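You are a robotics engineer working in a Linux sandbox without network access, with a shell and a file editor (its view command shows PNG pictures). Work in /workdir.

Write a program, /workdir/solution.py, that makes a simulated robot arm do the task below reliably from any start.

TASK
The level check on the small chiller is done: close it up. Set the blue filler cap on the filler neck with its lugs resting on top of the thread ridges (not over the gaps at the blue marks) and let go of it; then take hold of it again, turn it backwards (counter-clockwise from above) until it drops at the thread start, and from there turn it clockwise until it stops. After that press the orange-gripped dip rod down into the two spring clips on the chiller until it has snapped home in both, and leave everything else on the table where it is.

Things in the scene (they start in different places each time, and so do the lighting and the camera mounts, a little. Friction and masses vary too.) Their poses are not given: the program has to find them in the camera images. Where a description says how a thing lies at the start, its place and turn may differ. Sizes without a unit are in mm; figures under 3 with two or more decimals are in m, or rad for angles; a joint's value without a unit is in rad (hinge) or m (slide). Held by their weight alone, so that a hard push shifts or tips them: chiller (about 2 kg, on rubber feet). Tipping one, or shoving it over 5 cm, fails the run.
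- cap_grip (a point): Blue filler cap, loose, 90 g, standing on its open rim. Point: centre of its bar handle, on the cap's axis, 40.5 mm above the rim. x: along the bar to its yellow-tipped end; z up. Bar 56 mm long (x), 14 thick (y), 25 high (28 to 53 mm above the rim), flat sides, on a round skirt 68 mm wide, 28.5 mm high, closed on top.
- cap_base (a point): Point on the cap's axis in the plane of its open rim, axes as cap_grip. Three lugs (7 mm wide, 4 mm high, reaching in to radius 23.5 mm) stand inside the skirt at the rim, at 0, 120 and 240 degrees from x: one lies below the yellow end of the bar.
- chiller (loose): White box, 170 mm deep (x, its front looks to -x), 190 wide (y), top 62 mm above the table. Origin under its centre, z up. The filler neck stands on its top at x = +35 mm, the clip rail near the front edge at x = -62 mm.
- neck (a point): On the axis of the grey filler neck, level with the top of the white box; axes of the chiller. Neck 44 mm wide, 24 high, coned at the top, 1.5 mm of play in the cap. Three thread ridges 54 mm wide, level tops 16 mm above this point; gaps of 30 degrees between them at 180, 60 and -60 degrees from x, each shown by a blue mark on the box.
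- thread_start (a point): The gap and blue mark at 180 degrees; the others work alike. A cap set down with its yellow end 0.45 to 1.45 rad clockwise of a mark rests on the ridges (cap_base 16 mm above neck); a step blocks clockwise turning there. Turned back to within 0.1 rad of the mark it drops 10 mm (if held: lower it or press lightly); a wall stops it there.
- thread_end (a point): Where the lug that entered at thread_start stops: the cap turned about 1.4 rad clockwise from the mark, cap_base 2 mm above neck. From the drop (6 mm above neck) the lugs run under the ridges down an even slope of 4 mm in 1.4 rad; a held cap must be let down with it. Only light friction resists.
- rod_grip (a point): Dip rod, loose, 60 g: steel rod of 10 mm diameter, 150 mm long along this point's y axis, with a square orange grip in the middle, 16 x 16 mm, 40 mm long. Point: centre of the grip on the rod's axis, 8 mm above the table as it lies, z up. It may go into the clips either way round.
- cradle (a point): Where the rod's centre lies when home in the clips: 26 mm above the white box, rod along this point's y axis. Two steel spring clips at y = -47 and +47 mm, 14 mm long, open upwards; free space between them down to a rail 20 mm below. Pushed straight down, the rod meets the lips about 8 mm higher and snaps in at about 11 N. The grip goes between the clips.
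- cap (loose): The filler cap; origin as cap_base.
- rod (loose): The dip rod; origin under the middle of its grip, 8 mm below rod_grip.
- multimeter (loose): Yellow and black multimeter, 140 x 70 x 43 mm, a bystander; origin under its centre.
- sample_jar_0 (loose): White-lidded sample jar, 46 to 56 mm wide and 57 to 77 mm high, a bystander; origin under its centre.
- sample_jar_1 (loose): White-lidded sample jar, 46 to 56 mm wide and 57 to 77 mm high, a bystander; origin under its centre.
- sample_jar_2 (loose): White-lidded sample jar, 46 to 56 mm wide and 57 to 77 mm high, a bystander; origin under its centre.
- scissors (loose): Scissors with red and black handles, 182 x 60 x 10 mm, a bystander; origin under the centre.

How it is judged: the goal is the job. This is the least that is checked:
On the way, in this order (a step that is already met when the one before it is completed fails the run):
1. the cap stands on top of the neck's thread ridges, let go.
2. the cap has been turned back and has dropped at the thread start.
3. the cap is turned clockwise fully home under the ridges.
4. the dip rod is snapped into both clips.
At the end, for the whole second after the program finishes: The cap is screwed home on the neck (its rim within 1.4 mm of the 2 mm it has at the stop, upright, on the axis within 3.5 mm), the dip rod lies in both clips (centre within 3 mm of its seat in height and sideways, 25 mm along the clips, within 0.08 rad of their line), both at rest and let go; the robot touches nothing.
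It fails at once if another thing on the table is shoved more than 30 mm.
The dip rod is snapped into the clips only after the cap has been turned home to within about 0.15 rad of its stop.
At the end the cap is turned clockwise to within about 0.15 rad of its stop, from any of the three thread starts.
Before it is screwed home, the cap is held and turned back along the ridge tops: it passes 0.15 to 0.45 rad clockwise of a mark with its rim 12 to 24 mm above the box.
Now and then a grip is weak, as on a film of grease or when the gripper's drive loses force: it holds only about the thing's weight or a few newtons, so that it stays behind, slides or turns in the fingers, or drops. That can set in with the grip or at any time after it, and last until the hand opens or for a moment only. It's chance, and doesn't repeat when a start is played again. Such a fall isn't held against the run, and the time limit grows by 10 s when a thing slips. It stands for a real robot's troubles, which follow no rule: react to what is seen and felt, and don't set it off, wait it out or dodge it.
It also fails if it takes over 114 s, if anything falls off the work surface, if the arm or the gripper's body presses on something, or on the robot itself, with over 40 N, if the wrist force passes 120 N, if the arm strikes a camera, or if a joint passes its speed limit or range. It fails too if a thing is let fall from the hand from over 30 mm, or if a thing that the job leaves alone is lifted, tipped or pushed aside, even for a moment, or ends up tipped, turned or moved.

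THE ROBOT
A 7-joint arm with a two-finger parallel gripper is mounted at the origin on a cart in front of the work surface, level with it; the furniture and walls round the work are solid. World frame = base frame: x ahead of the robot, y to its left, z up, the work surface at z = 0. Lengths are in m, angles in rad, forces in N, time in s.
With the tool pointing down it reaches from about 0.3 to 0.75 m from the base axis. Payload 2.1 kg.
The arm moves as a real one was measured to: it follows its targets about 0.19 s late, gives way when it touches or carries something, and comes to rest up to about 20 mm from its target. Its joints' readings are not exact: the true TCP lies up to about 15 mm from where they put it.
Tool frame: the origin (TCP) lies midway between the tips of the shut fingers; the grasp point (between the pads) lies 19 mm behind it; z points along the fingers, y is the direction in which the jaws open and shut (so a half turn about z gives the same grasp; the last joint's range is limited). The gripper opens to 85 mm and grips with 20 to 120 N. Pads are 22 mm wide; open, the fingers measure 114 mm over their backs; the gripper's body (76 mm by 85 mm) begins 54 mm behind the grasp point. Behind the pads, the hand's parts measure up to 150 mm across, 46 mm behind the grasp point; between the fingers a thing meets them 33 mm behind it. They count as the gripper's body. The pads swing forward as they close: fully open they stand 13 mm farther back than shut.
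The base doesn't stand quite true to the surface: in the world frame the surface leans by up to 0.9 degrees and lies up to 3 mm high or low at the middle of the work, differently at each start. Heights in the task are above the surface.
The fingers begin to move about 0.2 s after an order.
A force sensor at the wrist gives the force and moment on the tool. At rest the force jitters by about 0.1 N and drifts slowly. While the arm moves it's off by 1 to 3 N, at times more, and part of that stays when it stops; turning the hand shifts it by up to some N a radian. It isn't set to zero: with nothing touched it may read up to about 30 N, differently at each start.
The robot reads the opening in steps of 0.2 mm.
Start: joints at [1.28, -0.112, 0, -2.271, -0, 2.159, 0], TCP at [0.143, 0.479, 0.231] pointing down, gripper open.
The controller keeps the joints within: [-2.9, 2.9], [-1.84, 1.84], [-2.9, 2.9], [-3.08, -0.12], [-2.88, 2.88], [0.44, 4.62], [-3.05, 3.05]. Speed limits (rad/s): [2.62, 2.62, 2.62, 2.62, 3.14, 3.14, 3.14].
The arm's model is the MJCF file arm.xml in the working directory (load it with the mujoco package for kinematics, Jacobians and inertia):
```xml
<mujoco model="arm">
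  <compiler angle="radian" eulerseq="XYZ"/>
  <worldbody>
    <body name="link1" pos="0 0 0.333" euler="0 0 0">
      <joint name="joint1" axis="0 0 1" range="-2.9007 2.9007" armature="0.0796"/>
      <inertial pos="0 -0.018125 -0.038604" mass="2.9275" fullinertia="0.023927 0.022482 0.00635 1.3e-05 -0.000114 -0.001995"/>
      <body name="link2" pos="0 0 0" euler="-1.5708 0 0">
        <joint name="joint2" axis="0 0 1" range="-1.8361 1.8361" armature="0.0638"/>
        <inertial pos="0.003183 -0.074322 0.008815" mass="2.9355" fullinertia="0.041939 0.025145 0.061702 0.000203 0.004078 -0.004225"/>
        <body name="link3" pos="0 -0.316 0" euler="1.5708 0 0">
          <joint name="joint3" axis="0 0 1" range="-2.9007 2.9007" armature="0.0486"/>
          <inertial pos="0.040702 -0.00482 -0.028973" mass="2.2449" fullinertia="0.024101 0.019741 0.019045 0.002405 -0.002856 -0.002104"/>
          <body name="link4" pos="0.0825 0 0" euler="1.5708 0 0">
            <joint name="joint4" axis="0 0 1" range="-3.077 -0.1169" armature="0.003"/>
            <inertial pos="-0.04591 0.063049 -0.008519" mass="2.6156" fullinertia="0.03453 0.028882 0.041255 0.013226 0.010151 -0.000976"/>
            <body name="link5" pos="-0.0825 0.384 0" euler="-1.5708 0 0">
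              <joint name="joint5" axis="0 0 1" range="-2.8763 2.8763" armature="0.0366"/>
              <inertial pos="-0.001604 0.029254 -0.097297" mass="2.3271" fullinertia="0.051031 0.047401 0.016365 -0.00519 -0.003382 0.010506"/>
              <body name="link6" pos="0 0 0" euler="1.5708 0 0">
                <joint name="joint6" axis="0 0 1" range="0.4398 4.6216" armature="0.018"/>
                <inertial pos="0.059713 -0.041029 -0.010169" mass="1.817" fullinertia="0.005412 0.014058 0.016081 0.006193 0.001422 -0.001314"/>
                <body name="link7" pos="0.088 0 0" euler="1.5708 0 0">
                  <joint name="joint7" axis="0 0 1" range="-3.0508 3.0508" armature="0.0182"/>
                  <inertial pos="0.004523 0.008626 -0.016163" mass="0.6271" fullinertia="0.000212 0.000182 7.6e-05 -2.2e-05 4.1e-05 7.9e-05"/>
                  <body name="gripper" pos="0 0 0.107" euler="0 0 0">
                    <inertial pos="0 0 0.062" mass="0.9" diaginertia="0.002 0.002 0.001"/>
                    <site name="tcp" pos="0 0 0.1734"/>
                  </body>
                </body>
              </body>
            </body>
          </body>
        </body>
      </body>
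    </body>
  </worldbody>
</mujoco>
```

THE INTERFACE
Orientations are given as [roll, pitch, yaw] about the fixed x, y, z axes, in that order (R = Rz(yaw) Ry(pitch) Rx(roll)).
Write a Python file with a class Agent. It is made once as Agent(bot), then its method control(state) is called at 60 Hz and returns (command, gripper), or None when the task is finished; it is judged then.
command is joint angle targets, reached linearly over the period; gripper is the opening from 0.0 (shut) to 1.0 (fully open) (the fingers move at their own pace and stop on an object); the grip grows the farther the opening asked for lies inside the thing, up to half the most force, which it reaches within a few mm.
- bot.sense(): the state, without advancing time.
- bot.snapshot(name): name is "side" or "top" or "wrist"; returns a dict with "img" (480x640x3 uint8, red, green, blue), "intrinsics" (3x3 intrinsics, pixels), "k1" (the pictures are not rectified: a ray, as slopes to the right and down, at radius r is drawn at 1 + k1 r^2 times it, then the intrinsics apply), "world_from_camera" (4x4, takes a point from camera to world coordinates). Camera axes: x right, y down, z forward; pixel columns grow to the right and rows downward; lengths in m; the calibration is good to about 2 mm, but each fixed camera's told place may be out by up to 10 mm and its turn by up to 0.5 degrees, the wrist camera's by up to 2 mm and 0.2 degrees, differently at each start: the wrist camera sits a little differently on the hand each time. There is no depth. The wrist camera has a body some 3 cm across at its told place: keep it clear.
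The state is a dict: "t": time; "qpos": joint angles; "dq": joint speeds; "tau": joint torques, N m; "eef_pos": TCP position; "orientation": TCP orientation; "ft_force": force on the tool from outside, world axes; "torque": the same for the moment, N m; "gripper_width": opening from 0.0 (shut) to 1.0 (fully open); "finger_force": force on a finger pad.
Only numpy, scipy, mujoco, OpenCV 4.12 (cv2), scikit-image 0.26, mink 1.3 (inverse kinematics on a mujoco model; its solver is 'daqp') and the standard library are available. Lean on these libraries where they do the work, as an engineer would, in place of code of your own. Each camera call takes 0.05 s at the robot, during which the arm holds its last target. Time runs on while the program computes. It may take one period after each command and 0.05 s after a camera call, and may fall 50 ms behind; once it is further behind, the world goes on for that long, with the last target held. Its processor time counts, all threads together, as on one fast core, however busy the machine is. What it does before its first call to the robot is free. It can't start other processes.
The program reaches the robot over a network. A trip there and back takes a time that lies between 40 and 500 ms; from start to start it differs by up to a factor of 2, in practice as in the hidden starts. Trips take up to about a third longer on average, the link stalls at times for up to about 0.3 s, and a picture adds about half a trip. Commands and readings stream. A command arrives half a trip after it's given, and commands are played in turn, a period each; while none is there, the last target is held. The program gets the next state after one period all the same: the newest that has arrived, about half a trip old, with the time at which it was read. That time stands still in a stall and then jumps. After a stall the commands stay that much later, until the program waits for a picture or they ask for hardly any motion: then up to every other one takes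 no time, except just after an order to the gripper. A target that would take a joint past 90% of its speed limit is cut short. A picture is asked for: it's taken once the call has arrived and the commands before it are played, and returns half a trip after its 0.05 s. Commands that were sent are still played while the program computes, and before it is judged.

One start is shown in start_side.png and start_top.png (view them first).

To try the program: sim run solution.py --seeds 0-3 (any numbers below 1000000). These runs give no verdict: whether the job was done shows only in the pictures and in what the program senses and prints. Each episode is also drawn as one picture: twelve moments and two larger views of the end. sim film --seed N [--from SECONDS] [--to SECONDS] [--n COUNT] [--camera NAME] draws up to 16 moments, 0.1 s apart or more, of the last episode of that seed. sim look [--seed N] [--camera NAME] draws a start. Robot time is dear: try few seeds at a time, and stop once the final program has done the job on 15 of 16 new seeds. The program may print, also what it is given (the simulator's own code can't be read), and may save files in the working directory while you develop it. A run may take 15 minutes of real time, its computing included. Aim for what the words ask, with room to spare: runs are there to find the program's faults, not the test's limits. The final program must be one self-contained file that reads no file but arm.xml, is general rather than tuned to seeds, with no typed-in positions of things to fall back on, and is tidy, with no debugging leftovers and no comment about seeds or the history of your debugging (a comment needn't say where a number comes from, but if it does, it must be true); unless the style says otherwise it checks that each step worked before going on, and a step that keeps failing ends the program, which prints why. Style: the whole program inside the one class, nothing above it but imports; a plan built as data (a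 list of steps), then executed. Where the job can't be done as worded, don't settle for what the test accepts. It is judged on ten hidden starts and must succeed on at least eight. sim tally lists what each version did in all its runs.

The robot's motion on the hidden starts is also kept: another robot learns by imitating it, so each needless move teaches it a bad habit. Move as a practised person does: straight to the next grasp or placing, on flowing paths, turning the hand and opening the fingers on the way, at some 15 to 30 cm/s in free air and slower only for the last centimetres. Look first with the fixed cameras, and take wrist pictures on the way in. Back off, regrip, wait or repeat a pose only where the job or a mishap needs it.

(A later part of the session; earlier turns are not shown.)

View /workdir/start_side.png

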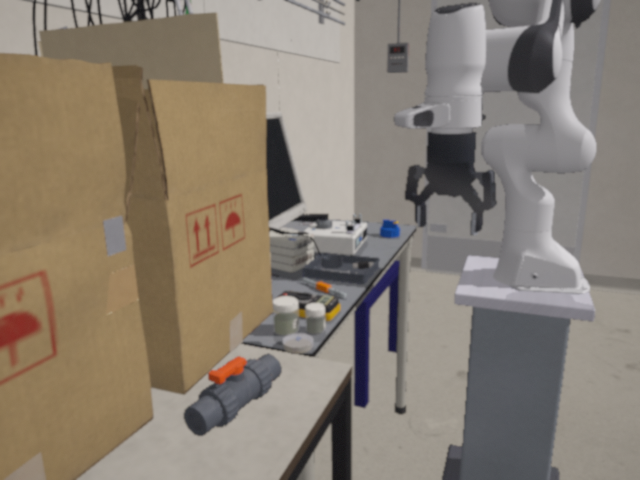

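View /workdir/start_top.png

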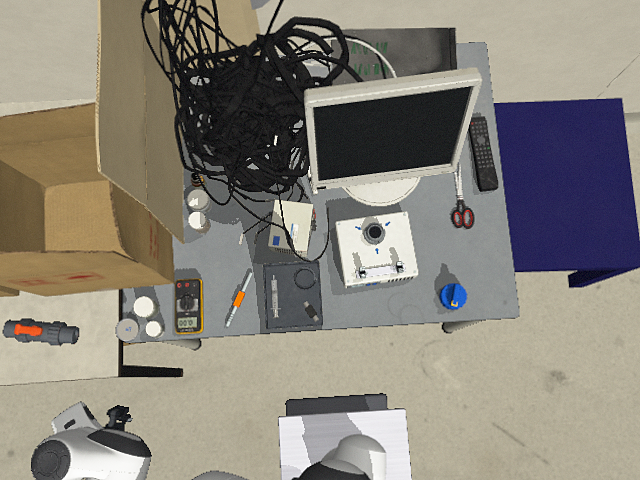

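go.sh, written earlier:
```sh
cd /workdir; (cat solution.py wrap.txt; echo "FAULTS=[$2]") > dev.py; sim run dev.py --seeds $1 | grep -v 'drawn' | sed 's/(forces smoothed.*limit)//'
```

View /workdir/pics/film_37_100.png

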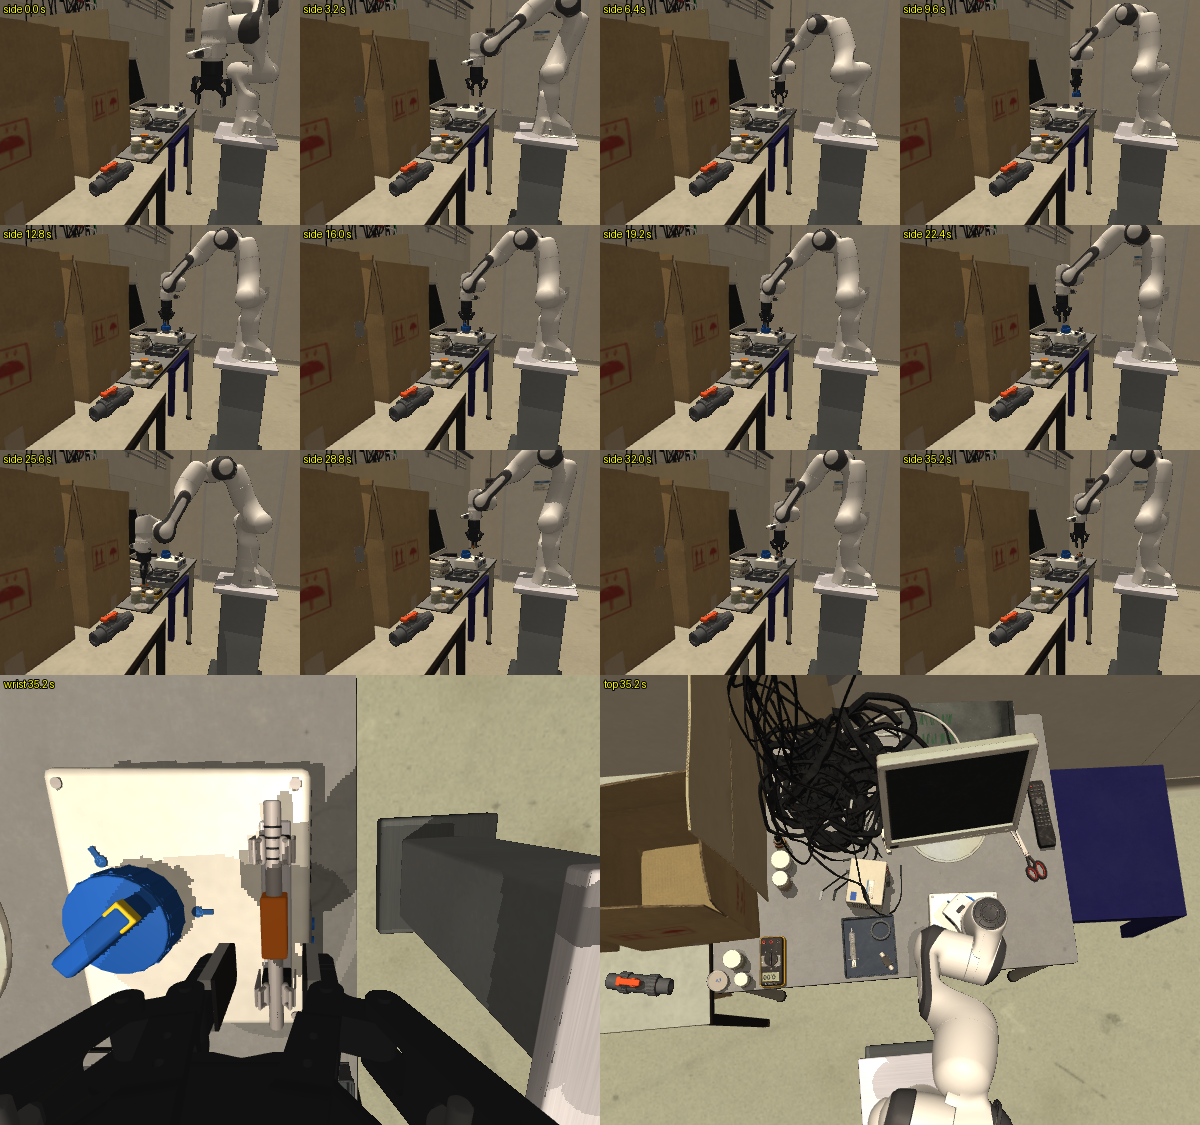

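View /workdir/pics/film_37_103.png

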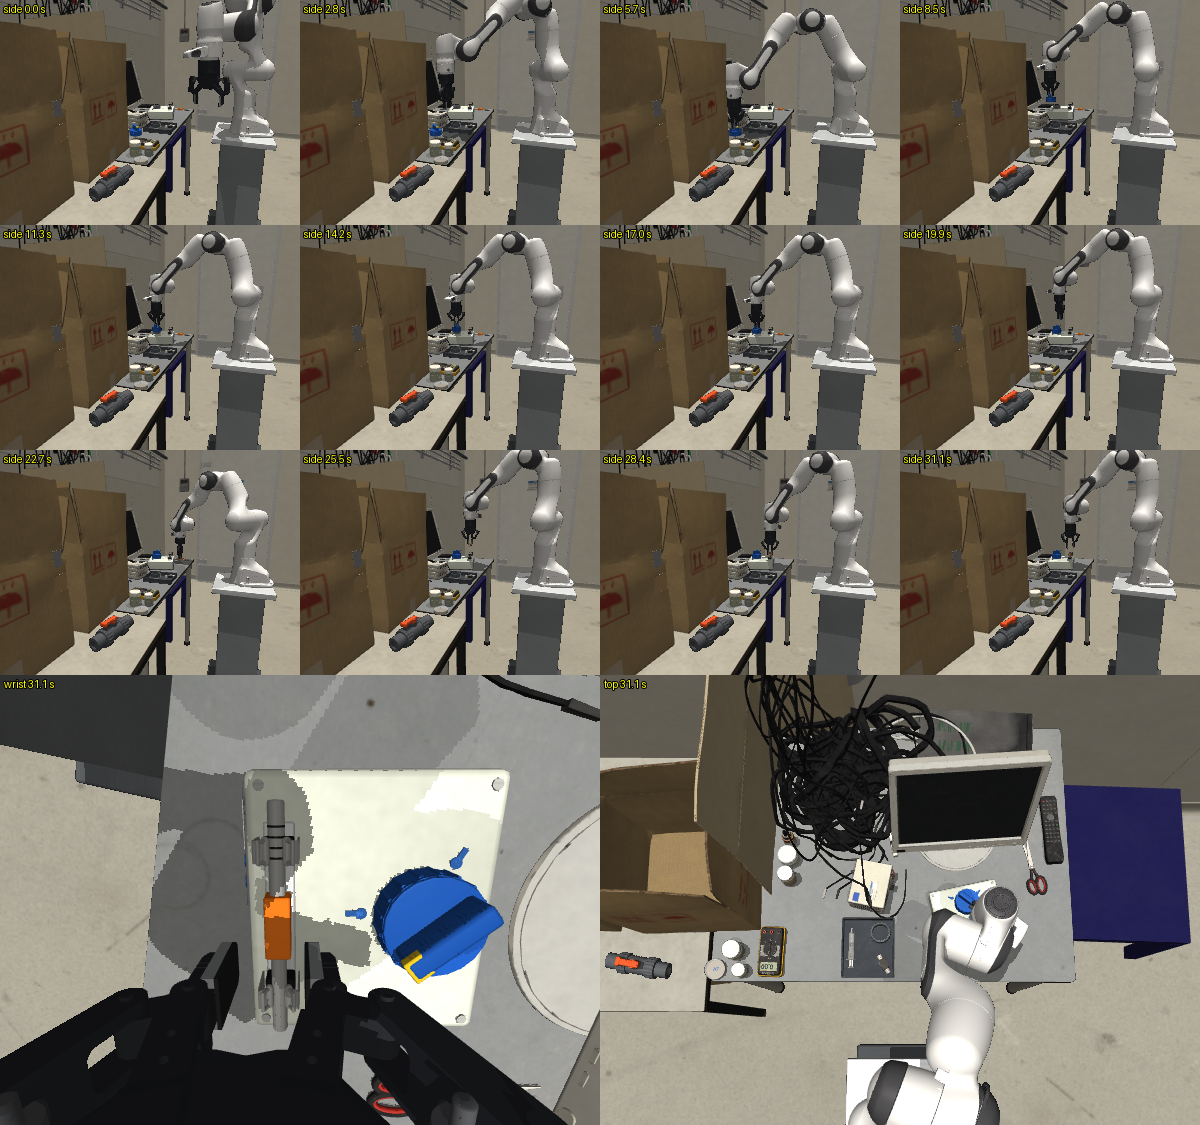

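```bash
cd /workdir && sim run solution.py --seeds 104-107
```

```text
seed 104: ran (32.16 s, 0.17 s of it while the program computed)
  peaks (forces smoothed over 0.04 s; joint_speed as a share of its limit): {'wrist_N': 28.91, 'joint_speed': 0.62}
  printed:
    30.7 s: the cap is home and the rod is in its clips.
seed 105: ran (35.4 s, 0.2 s of it while the program computed)
  peaks (forces smoothed over 0.04 s; joint_speed as a share of its limit): {'wrist_N': 28.01, 'joint_speed': 0.54}
  printed:
    33.9 s: the cap is home and the rod is in its clips.
seed 106: ran (39.86 s, 0.27 s of it while the program computed)
  peaks (forces smoothed over 0.04 s; joint_speed as a share of its limit): {'wrist_N': 30.47, 'joint_speed': 0.56}
  printed:
    29.4 s, check rod: the rod is not home in the clips
    38.4 s: the cap is home and the rod is in its clips.
seed 107: ran (35.5 s, 0.21 s of it while the program computed)
  peaks (forces smoothed over 0.04 s; joint_speed as a share of its limit): {'wrist_N': 29.98, 'joint_speed': 0.51}
  printed:
    34.0 s: the cap is home and the rod is in its clips.
seed 104 drawn, picture: /workdir/pics/film_41_104.png
seed 105 drawn, picture: /workdir/pics/film_41_105.png
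seed 106 drawn, picture: /workdir/pics/film_41_106.png
seed 107 drawn, picture: /workdir/pics/film_41_107.png
4 run
```

```bash
cd /workdir && sim film --seed 106 --from 23.5 --to 39.5 --n 16 --camera wrist
```

View /workdir/pics/film_41_106.png

```text
picture: /workdir/pics/part_1_106.png
```

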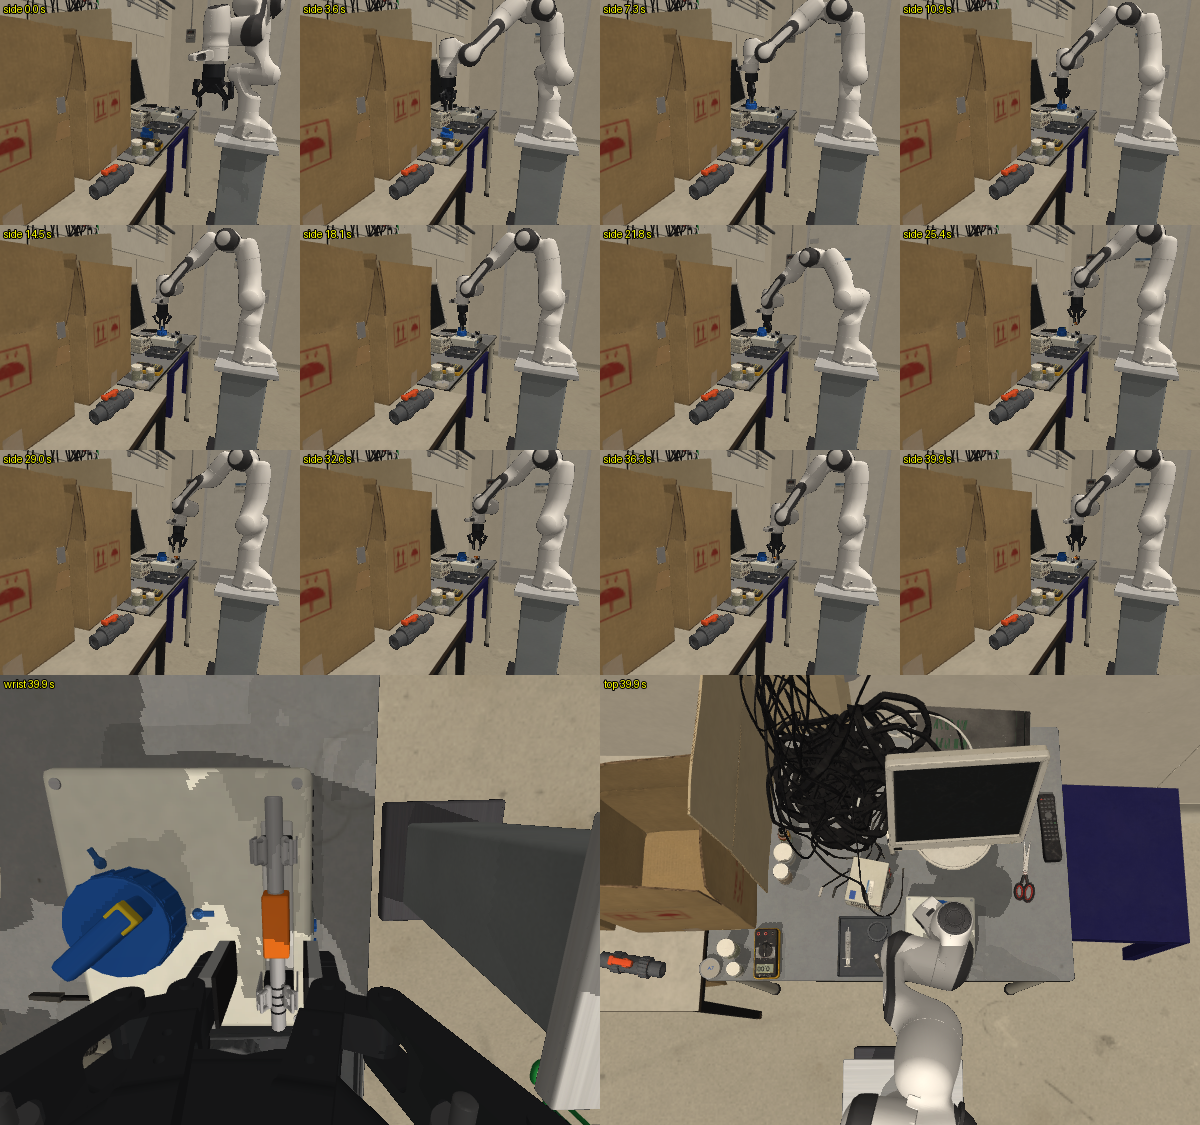

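View /workdir/pics/part_1_106.png

```bash
cd /workdir && cat t9.py v.py; ls -t d/r_* | wc -l
```

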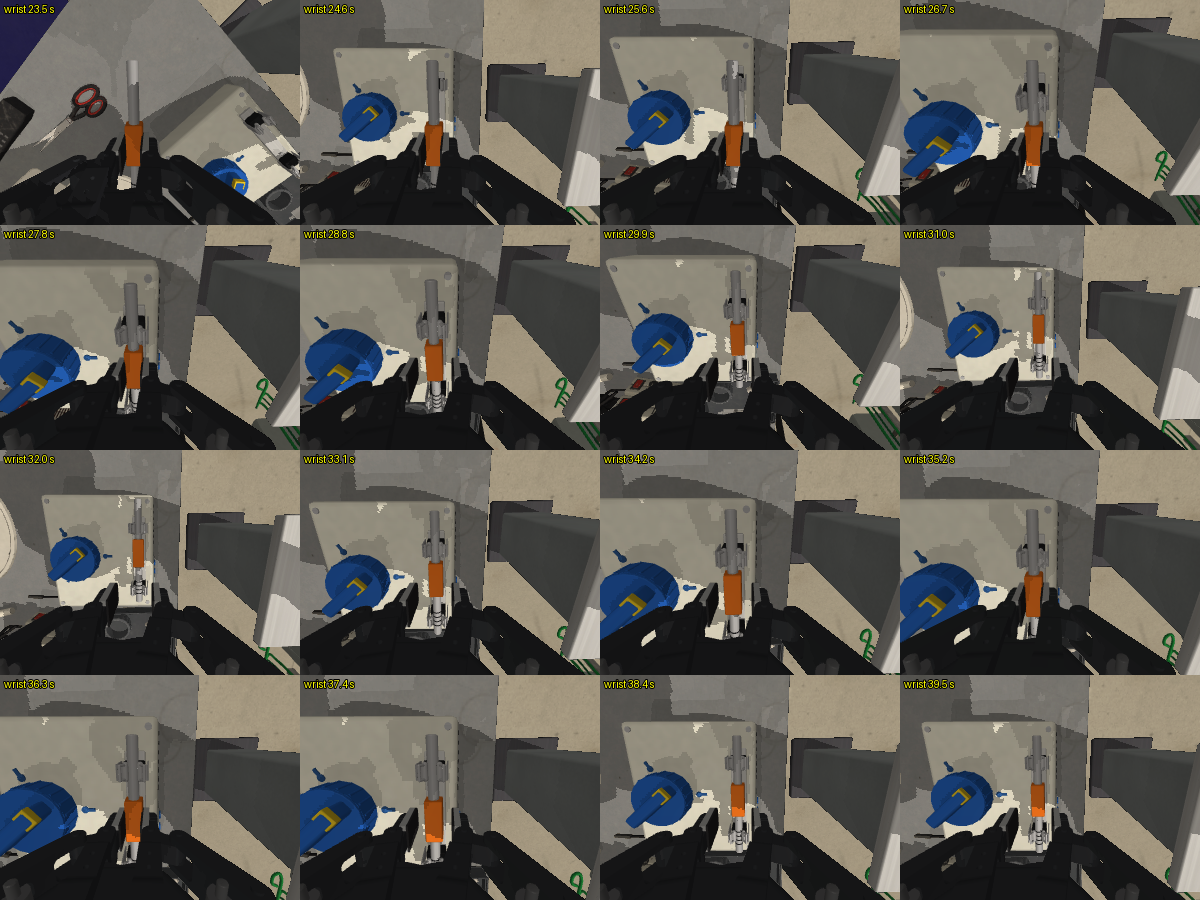

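```text
from off import *
import sys
mm=lambda v:np.round(np.asarray(v)*1e3,1)
rows={}
import os
for f in sorted(glob.glob('d/r_*.pkl'),key=os.path.getmtime)[-int(os.environ.get('N',6)):]:
    if '14065' in f: continue
    log,pics,ev=pickle.load(open(f,'rb'));k=f[4:12]
    for i,p in enumerate(pics):
        if p['cam']!='wrist': continue
        a=mk();a.where={n:v.copy() for n,v in p['before'].items()};s=shoot(a,p,p['st'],'wrist');H=a._hand();st=p['step'];t=time.time()
        a.thread_entered='rod' in st;th=a.rod if 'rod' in st else a.cap;o=''
        try:
            if st.startswith(('approach','find')):
                a._measure(s,th,a.where[th.name][:3,3],.25);T=a.where[th.name];F=a._fit(s,th,T,lean=.5,shift=.03)
                o='%s d %s free lean %s dz %s'%(mm(T[:3,3]),mm(T[:3,3]-p.get('after',p['before'])[th.name][:3,3]),np.round(a._pose(np.linalg.inv(T)@F,0)[3:5],2),mm(F[2,3]-T[2,3]))
            elif st.startswith('carry'):
                a.held=th;a.in_hand=p['in_hand'];a._measure_in_hand(s);F=a._fit(s,th,a.where[th.name],lean=.5,roll=.003,turn=.003);C0=a.where['chiller']
                if th is a.cap: a.where['chiller']=a._find_marks(s)
                a._measure_chiller(s)
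                o='hand %s free pitch %.2f chiller %s moved %s yaw %.2f'%(mm(a.in_hand[:3,3]),a._pose(np.linalg.inv(H)@F,0)[4],mm(a._pose(a.where['chiller'],0)),mm(a.where['chiller'][:3,3]-C0[:3,3]),a.goal[5])
            elif st.startswith('let'):
                o=mm(a._in_chiller(a._fit(s,th,a.where['cap'],lean=.01,turn=.003))[:3])
            else:
                a._measure_chiller(s);o=mm(a._in_chiller(a._fit(s,th,a.where['rod'],lean=.005))[:3]-a.CRADLE)
        except a.Mishap as e: o='FAIL '+str(e)
        rows.setdefault(st,[]).append('%s %2d %.2fs %s'%(k,i,time.time()-t,o))
for st,r in rows.items():
    if len(sys.argv)<2 or any(x in st for x in sys.argv[1:]): print(st);print('\n'.join(r))
from off import *
import sys
log,pics,ev=pickle.load(open('d/r_%s.pkl'%sys.argv[1],'rb'))
idx=[int(x) for x in sys.argv[2].split(',')] if len(sys.argv)>2 else range(1,len(pics))
ims=[];a=mk()
for i in idx:
    p=pics[i];s=shoot(a,p,p['st'],p['cam']);im=p['img'].copy()
    W=p.get('after',p['before'])
    cv2.drawContours(im,cv2.findContours(1-s['clear'],0,1)[0],-1,(0,255,0))
    for th in(a.cap,a.rod):
        if np.linalg.norm(W[th.name][:2,3]-p['st']['eef_pos'][:2])<.2:
            for part in th.parts: draw(a,s,im,W[th.name],part)
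    if np.linalg.norm(W['chiller'][:2,3]-p['st']['eef_pos'][:2])<.2: draw(a,s,im,W['chiller'],list(a._chiller_edges())[0],hull=False)
    cv2.putText(im,'%d %s %.1f'%(i,p['step'],p['st']['t']),(5,470),0,.6,(255,255,0));ims.append(im)
    print(i,p['step'],{k:a._pose(v,0) for k,v in W.items() if np.abs(v-p['before'].get(k,0)).max()>0},None if p.get('in_hand2') is None else a._pose(p['in_hand2'],0))
while len(ims)%3: ims.append(ims[0]*0)
save('m.png',np.vstack([np.hstack(ims[i:i+3]) for i in range(0,len(ims),3)]))
23
```

```bash
cd /workdir && sh go.sh 106; cat off.py; N=30 python t9.py check 2>&1 | tail -30
```

```text
seed 106: ran (70.16 s, 0.52 s of it while the program computed)
  peaks : {'wrist_N': 29.23, 'joint_speed': 0.56}
  printed:
    24.6 s, carry rod: the rod has slid in the fingers
    37.8 s, carry rod: the rod has slid in the fingers
    51.0 s, carry rod: the rod has slid in the fingers
    68.5 s: the cap is home and the rod is in its clips.
    log 6c1f8f3b survey@0.0 approach_cap@0.5 grasp_cap@3.2 carry_cap@5.5 set_cap_on_ridges@8.2 let_go_of_cap@10.3 retake_cap@11.5 turn_cap_back@12.5 turn_cap_home@14.5 approach_rod@18.3 grasp_rod@20.4 carry_rod@22.2 find_rod@24.6 approach_rod@32.2 grasp_rod@33.6 carry_rod@35.4 find_rod@37.8 approach_rod@45.5 grasp_rod@46.8 carry_rod@48.6 find_rod@51.0 approach_rod@58.5 grasp_rod@60.0 carry_rod@61.9 press_rod@64.3 check_rod@67.2
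1 run
from u import *
from solution import Agent
import time
class Bot:
    def snapshot(s,c): return s.p
    def sense(s): return s.st
def mk():
    b=Bot();return Agent(b)
def shoot(a,p,st,cam):
    if cam=='wrist':
        a.state=st;p=dict(p);p['world_from_camera']=min([p['world_from_camera'],a._hand(0)@np.linalg.inv(a._hand())@p['world_from_camera']],key=lambda T:np.linalg.norm((np.linalg.inv(a._hand(0))@T)[:3,3]-[-.0702,.0155,.1433]))
    a.bot.p=p;a.bot.st=st;return a._picture(cam)
def draw(a,shot,im,T,pts,col=(255,0,0),S=1,hull=True):
    uv=(a._project(shot,a._transform(T,pts))+.5)*S-.5
    if hull: cv2.polylines(im,[cv2.convexHull((uv*16).astype(np.int32))],True,col,1,cv2.LINE_AA,4)
    else:
        for u in uv: cv2.circle(im,tuple((u*16).astype(int).tolist()),16,col,-1,cv2.LINE_AA,4)
Traceback (most recent call last):
  File "/workdir/t9.py", line 15, in <module>
    a._measure(s,th,a.where[th.name][:3,3],.25);T=a.where[th.name];F=a._fit(s,th,T,lean=.5,shift=.03)
    ~~~~~~~~~~^^^^^^^^^^^^^^^^^^^^^^^^^^^^^^^^^
TypeError: Agent._measure() takes 4 positional arguments but 5 were given
```

```bash
cd /workdir && python v.py 6c1f8f3b 4,5,7,8,13,14,15 
```

View /workdir/m.png

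```text
4 approach rod {'rod': array([ 0.5552, -0.2884,  0.0108, -0.0009, -0.001 , -2.431 ])} [ 0.0012  0.     -0.033   0.      0.     -3.1416]
5 carry rod {'rod': array([ 0.4366, -0.1011,  0.1694, -0.343 ,  0.0102, -1.5957])} [ 0.0009 -0.0017  0.0094  0.0001  0.3426  3.1416]
7 approach rod {'rod': array([ 0.5532, -0.287 ,  0.0109, -0.0014, -0.0016, -2.4237])} [ 0.0009 -0.0017  0.0094  0.0001  0.3426  3.1416]
8 carry rod {'rod': array([ 0.4355, -0.0995,  0.167 , -0.3247,  0.0096, -1.5957])} [ 0.0023 -0.0005  0.007   0.      0.3242 -3.1416]
13 approach rod {'rod': array([ 0.5455, -0.2892,  0.0118, -0.0007, -0.0007, -2.4386])} [ 0.0077 -0.0019 -0.0068 -0.     -0.3602 -3.1413]
14 carry rod {'chiller': array([ 0.5338, -0.1046,  0.0658,  0.0004, -0.0113, -0.0289]), 'rod': array([ 0.4337, -0.1027,  0.1648,  0.0003,  0.0013, -1.5958])} [-0.0004  0.0013  0.0051 -0.0002 -0.0009 -3.1416]
15 check rod {'chiller': array([ 0.5336, -0.1046,  0.0661,  0.0039, -0.0103, -0.0271]), 'rod': array([ 0.4358, -0.1015,  0.09  ,  0.0022, -0.0137, -1.5953])} [-0.0004  0.0013  0.0051 -0.0002 -0.0009 -3.1416]
```

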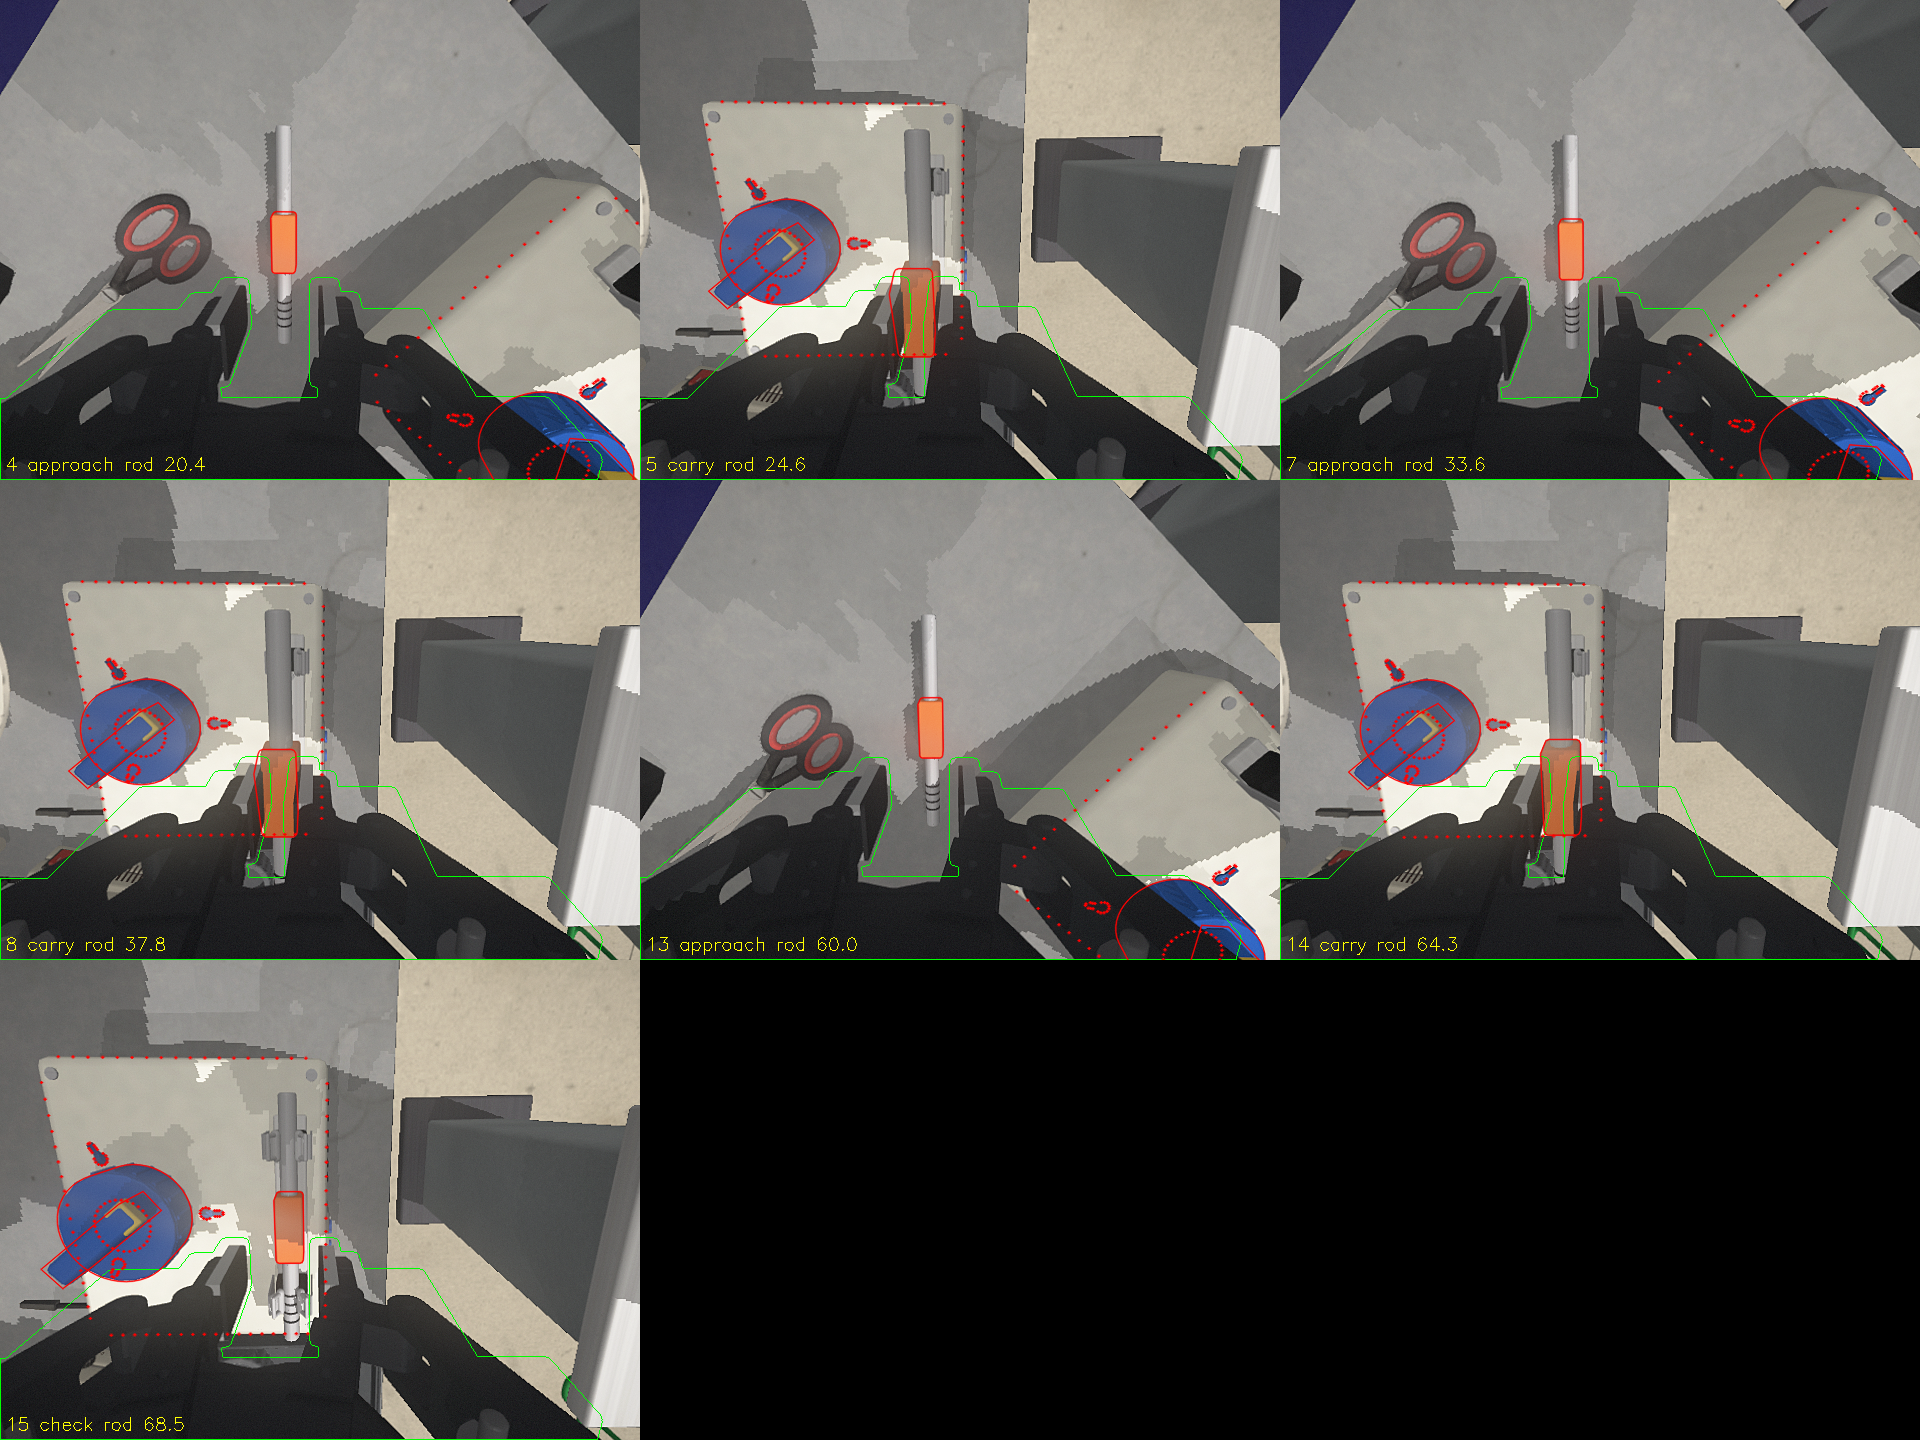

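```bash
cd /workdir && cat > t20.py <<'E'
from off import *
import os,sys
ims=[]
for f in sorted(glob.glob('d/r_*.pkl'),key=os.path.getmtime)[::-1]:
    if '14065' in f: continue
    log,pics,ev=pickle.load(open(f,'rb'));k=f[4:12]
    for i,p in enumerate(pics):
        if p['step']!=sys.argv[1]: continue
        a=mk();a.where={n:v.copy() for n,v in p['before'].items()};s=shoot(a,p,p['st'],'wrist')
        T=a._hand()@p['in_hand'] if 'carry' in sys.argv[1] else p['after']['rod']
        S=2;im=cv2.resize(p['img'],None,fx=S,fy=S,interpolation=cv2.INTER_CUBIC)
        for m,c in zip(s['masks']['rod'],[(0,255,0),(0,0,255)]):
            for e in a._outline(s,a.rod,T,m): cv2.circle(im,tuple(((e+.5)*S).astype(int).tolist()),1,c,-1)
        im=im[100*S:400*S,230*S:335*S].copy();cv2.putText(im,k+' %d'%i,(2,15),0,.5,(255,0,0));ims.append(im)
ims=ims[:18]
while len(ims)%9: ims.append(ims[0]*0)
save('m.png',np.vstack([np.hstack(ims[i:i+9]) for i in range(0,len(ims),9)]))
E
python t20.py "carry rod"
```

View /workdir/m.png

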